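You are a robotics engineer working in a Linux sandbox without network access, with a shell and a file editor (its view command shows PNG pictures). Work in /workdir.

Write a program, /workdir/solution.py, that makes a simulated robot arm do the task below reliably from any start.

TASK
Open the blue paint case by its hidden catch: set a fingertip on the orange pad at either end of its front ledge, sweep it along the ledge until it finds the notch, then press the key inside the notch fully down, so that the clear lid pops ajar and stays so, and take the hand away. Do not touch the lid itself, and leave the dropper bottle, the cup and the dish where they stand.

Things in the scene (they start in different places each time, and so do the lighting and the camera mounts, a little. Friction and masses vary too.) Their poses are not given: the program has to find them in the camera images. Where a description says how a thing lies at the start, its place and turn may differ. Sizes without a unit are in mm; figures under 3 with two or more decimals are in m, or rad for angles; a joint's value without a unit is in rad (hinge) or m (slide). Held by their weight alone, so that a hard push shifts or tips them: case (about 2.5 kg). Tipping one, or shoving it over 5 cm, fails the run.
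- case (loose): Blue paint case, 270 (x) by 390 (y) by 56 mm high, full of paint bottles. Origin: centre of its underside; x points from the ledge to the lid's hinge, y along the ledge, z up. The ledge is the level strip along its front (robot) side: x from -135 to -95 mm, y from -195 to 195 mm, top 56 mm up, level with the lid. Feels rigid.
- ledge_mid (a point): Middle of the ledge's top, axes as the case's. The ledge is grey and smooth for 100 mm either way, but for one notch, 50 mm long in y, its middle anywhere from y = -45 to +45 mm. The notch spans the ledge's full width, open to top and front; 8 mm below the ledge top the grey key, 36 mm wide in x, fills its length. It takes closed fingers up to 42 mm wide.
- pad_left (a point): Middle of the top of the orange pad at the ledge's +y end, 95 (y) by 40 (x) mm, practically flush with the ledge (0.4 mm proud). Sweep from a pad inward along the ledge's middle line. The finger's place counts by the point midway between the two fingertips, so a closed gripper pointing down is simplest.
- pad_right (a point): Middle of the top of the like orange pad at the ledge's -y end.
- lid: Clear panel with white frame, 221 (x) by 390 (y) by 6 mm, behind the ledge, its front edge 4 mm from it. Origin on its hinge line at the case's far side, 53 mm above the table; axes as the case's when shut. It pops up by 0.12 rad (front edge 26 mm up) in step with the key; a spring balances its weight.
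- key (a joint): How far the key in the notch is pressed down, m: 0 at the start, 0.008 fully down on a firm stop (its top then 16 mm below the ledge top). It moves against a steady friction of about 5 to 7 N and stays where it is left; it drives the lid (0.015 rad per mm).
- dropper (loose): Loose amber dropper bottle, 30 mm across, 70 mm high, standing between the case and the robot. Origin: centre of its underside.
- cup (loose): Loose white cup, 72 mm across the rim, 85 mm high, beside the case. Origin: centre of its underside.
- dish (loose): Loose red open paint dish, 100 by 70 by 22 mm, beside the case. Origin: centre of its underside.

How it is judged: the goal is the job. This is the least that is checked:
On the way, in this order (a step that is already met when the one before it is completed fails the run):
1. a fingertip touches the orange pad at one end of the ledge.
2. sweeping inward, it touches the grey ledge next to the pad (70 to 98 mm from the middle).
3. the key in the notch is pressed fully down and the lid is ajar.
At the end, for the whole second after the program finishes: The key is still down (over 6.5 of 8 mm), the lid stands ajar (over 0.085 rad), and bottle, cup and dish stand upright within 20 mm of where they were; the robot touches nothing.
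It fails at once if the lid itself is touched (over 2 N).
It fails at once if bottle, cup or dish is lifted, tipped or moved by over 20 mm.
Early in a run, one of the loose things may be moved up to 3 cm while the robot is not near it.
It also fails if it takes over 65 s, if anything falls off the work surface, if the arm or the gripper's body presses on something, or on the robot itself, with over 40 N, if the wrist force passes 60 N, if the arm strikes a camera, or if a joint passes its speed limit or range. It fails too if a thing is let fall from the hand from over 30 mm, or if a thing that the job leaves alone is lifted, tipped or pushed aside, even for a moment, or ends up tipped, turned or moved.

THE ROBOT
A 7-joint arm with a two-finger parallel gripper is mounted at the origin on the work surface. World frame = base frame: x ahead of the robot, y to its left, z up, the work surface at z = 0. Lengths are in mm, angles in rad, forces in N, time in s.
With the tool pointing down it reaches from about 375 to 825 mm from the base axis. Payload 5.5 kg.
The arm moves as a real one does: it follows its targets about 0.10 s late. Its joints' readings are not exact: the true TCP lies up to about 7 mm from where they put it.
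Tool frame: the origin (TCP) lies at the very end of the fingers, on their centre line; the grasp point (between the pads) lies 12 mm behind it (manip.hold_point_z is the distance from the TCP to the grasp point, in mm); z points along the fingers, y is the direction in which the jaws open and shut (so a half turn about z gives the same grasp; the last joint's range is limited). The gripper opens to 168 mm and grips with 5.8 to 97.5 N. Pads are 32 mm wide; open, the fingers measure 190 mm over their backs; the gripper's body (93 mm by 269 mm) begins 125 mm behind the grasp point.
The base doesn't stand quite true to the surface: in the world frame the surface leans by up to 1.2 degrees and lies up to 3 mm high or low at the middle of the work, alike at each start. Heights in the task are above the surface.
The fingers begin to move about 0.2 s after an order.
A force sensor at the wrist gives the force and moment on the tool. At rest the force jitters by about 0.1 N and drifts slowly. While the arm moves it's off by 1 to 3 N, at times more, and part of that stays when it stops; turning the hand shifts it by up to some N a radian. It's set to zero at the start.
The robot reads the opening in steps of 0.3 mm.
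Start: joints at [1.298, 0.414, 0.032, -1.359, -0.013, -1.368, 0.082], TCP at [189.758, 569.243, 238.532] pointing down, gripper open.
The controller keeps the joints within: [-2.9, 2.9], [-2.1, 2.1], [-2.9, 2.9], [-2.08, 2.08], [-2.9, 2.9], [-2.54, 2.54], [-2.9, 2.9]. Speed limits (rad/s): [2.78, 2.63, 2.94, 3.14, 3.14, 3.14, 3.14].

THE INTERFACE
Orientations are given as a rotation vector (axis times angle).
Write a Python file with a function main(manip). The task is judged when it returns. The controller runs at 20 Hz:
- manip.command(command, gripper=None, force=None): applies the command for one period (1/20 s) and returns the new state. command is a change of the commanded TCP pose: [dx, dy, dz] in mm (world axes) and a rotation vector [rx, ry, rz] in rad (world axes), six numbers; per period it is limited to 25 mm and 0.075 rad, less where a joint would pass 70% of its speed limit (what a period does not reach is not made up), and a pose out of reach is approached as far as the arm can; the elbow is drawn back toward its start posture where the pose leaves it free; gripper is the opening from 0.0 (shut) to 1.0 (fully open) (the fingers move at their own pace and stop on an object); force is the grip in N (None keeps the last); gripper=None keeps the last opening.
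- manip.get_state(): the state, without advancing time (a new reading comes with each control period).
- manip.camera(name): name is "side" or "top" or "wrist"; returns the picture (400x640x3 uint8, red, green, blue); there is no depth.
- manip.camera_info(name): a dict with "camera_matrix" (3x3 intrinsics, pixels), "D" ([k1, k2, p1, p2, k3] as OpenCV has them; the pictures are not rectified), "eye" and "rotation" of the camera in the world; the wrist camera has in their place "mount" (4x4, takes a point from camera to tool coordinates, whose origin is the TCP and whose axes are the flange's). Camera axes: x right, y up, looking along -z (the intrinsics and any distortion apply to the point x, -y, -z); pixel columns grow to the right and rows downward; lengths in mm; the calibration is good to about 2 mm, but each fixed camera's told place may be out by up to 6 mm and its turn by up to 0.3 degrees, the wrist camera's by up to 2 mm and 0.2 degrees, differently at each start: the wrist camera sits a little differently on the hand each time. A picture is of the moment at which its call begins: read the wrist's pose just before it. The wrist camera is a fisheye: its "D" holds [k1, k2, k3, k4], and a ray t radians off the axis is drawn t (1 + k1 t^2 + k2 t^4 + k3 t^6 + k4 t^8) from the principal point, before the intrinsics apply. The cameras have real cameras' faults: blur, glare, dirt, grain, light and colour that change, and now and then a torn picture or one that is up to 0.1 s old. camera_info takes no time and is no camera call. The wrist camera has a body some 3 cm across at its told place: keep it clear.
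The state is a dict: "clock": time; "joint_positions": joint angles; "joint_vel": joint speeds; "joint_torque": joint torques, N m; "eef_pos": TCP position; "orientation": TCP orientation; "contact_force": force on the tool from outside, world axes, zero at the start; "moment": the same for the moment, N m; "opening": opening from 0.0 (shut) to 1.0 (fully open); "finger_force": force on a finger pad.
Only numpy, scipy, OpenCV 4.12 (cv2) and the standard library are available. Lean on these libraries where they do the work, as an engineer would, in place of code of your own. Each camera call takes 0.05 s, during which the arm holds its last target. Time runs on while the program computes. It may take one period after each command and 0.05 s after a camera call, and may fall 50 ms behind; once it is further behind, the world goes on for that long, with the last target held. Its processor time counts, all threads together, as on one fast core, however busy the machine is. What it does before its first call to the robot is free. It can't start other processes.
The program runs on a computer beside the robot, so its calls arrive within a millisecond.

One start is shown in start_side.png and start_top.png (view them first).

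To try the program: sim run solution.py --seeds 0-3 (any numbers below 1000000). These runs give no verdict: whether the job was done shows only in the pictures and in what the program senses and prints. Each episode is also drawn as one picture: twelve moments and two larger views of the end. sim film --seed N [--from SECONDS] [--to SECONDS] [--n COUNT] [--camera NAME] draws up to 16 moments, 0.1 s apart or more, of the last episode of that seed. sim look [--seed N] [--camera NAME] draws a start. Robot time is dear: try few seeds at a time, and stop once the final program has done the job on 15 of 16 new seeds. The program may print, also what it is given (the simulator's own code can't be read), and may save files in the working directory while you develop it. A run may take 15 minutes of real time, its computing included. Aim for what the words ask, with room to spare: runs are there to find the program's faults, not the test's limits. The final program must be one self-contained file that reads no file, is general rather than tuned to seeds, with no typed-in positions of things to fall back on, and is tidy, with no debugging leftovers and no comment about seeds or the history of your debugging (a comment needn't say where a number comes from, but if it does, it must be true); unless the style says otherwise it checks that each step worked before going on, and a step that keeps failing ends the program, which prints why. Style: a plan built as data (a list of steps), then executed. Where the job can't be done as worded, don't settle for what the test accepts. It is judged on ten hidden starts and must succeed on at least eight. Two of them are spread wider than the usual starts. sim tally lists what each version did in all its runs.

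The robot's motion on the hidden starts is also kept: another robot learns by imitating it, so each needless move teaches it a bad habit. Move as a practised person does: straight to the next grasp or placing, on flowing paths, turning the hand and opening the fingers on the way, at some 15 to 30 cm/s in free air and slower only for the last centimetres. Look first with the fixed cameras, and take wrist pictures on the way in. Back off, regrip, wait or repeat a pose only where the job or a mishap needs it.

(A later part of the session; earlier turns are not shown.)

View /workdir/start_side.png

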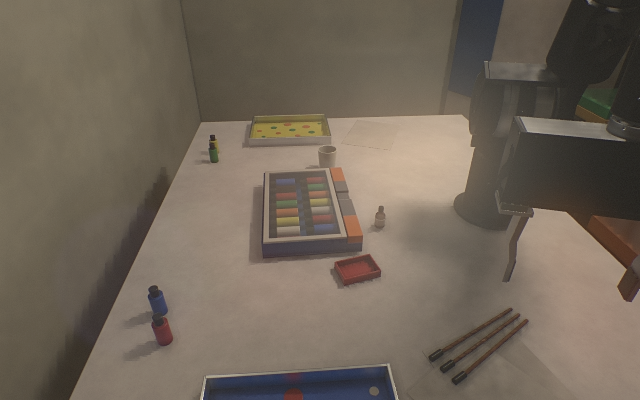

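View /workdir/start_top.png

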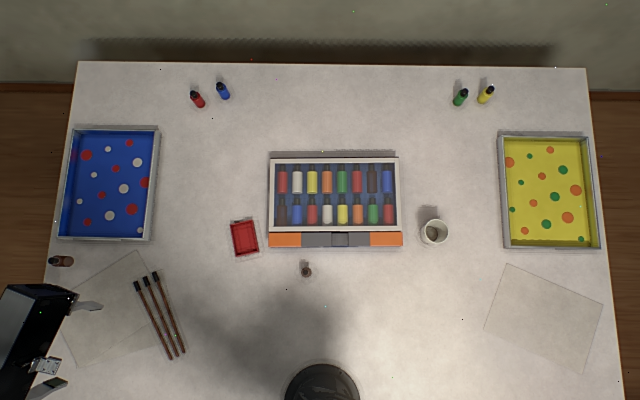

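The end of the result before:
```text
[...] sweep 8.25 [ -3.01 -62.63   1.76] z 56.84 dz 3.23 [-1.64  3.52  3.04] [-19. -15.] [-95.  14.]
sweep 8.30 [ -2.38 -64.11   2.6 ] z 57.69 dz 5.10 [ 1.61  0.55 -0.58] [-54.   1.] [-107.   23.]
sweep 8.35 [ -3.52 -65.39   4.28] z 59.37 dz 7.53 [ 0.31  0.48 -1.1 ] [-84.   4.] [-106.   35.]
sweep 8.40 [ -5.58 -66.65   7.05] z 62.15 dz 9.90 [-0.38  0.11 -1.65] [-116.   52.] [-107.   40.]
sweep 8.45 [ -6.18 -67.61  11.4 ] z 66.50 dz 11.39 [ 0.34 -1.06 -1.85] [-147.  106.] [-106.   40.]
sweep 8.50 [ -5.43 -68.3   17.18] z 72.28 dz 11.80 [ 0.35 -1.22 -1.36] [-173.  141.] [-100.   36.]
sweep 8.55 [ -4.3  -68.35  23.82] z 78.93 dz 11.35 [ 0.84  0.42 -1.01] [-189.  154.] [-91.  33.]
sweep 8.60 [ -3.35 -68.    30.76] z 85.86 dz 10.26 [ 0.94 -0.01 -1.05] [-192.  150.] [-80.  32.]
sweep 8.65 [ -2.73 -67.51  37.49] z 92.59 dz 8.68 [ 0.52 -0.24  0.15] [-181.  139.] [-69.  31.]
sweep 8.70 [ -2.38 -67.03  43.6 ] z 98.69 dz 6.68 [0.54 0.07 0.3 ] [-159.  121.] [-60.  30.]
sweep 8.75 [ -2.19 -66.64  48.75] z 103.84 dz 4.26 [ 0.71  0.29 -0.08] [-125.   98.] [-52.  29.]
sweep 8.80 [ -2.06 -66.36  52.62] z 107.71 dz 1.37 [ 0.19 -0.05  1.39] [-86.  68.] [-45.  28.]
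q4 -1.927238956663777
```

```bash
cd /workdir; sim film --seed 2 --from 5.5 --to 8.2 --n 4 --camera wrist; sim film --seed 2 --from 5.5 --to 8.2 --n 4 --camera side; python3 -c "
import pickle,numpy as np,cv2
z=lambda a:cv2.resize(a,None,fx=5,fy=5,interpolation=cv2.INTER_CUBIC)
o=[]
for n in ('337460','348874'):
  p=pickle.load(open('d/r%s.pkl'%n,'rb'))['pics'];o+=[z(p[-3][1][170:260,270:520]),z(p[-2][1][170:260,220:470])]
cv2.imwrite('w.png',np.vstack(o)[...,::-1])"; ls -t pics | head -2
```

View /workdir/w.png

```text
picture: /workdir/pics/part_0_2.png
picture: /workdir/pics/part_1_2.png
part_1_2.png
part_0_2.png
```

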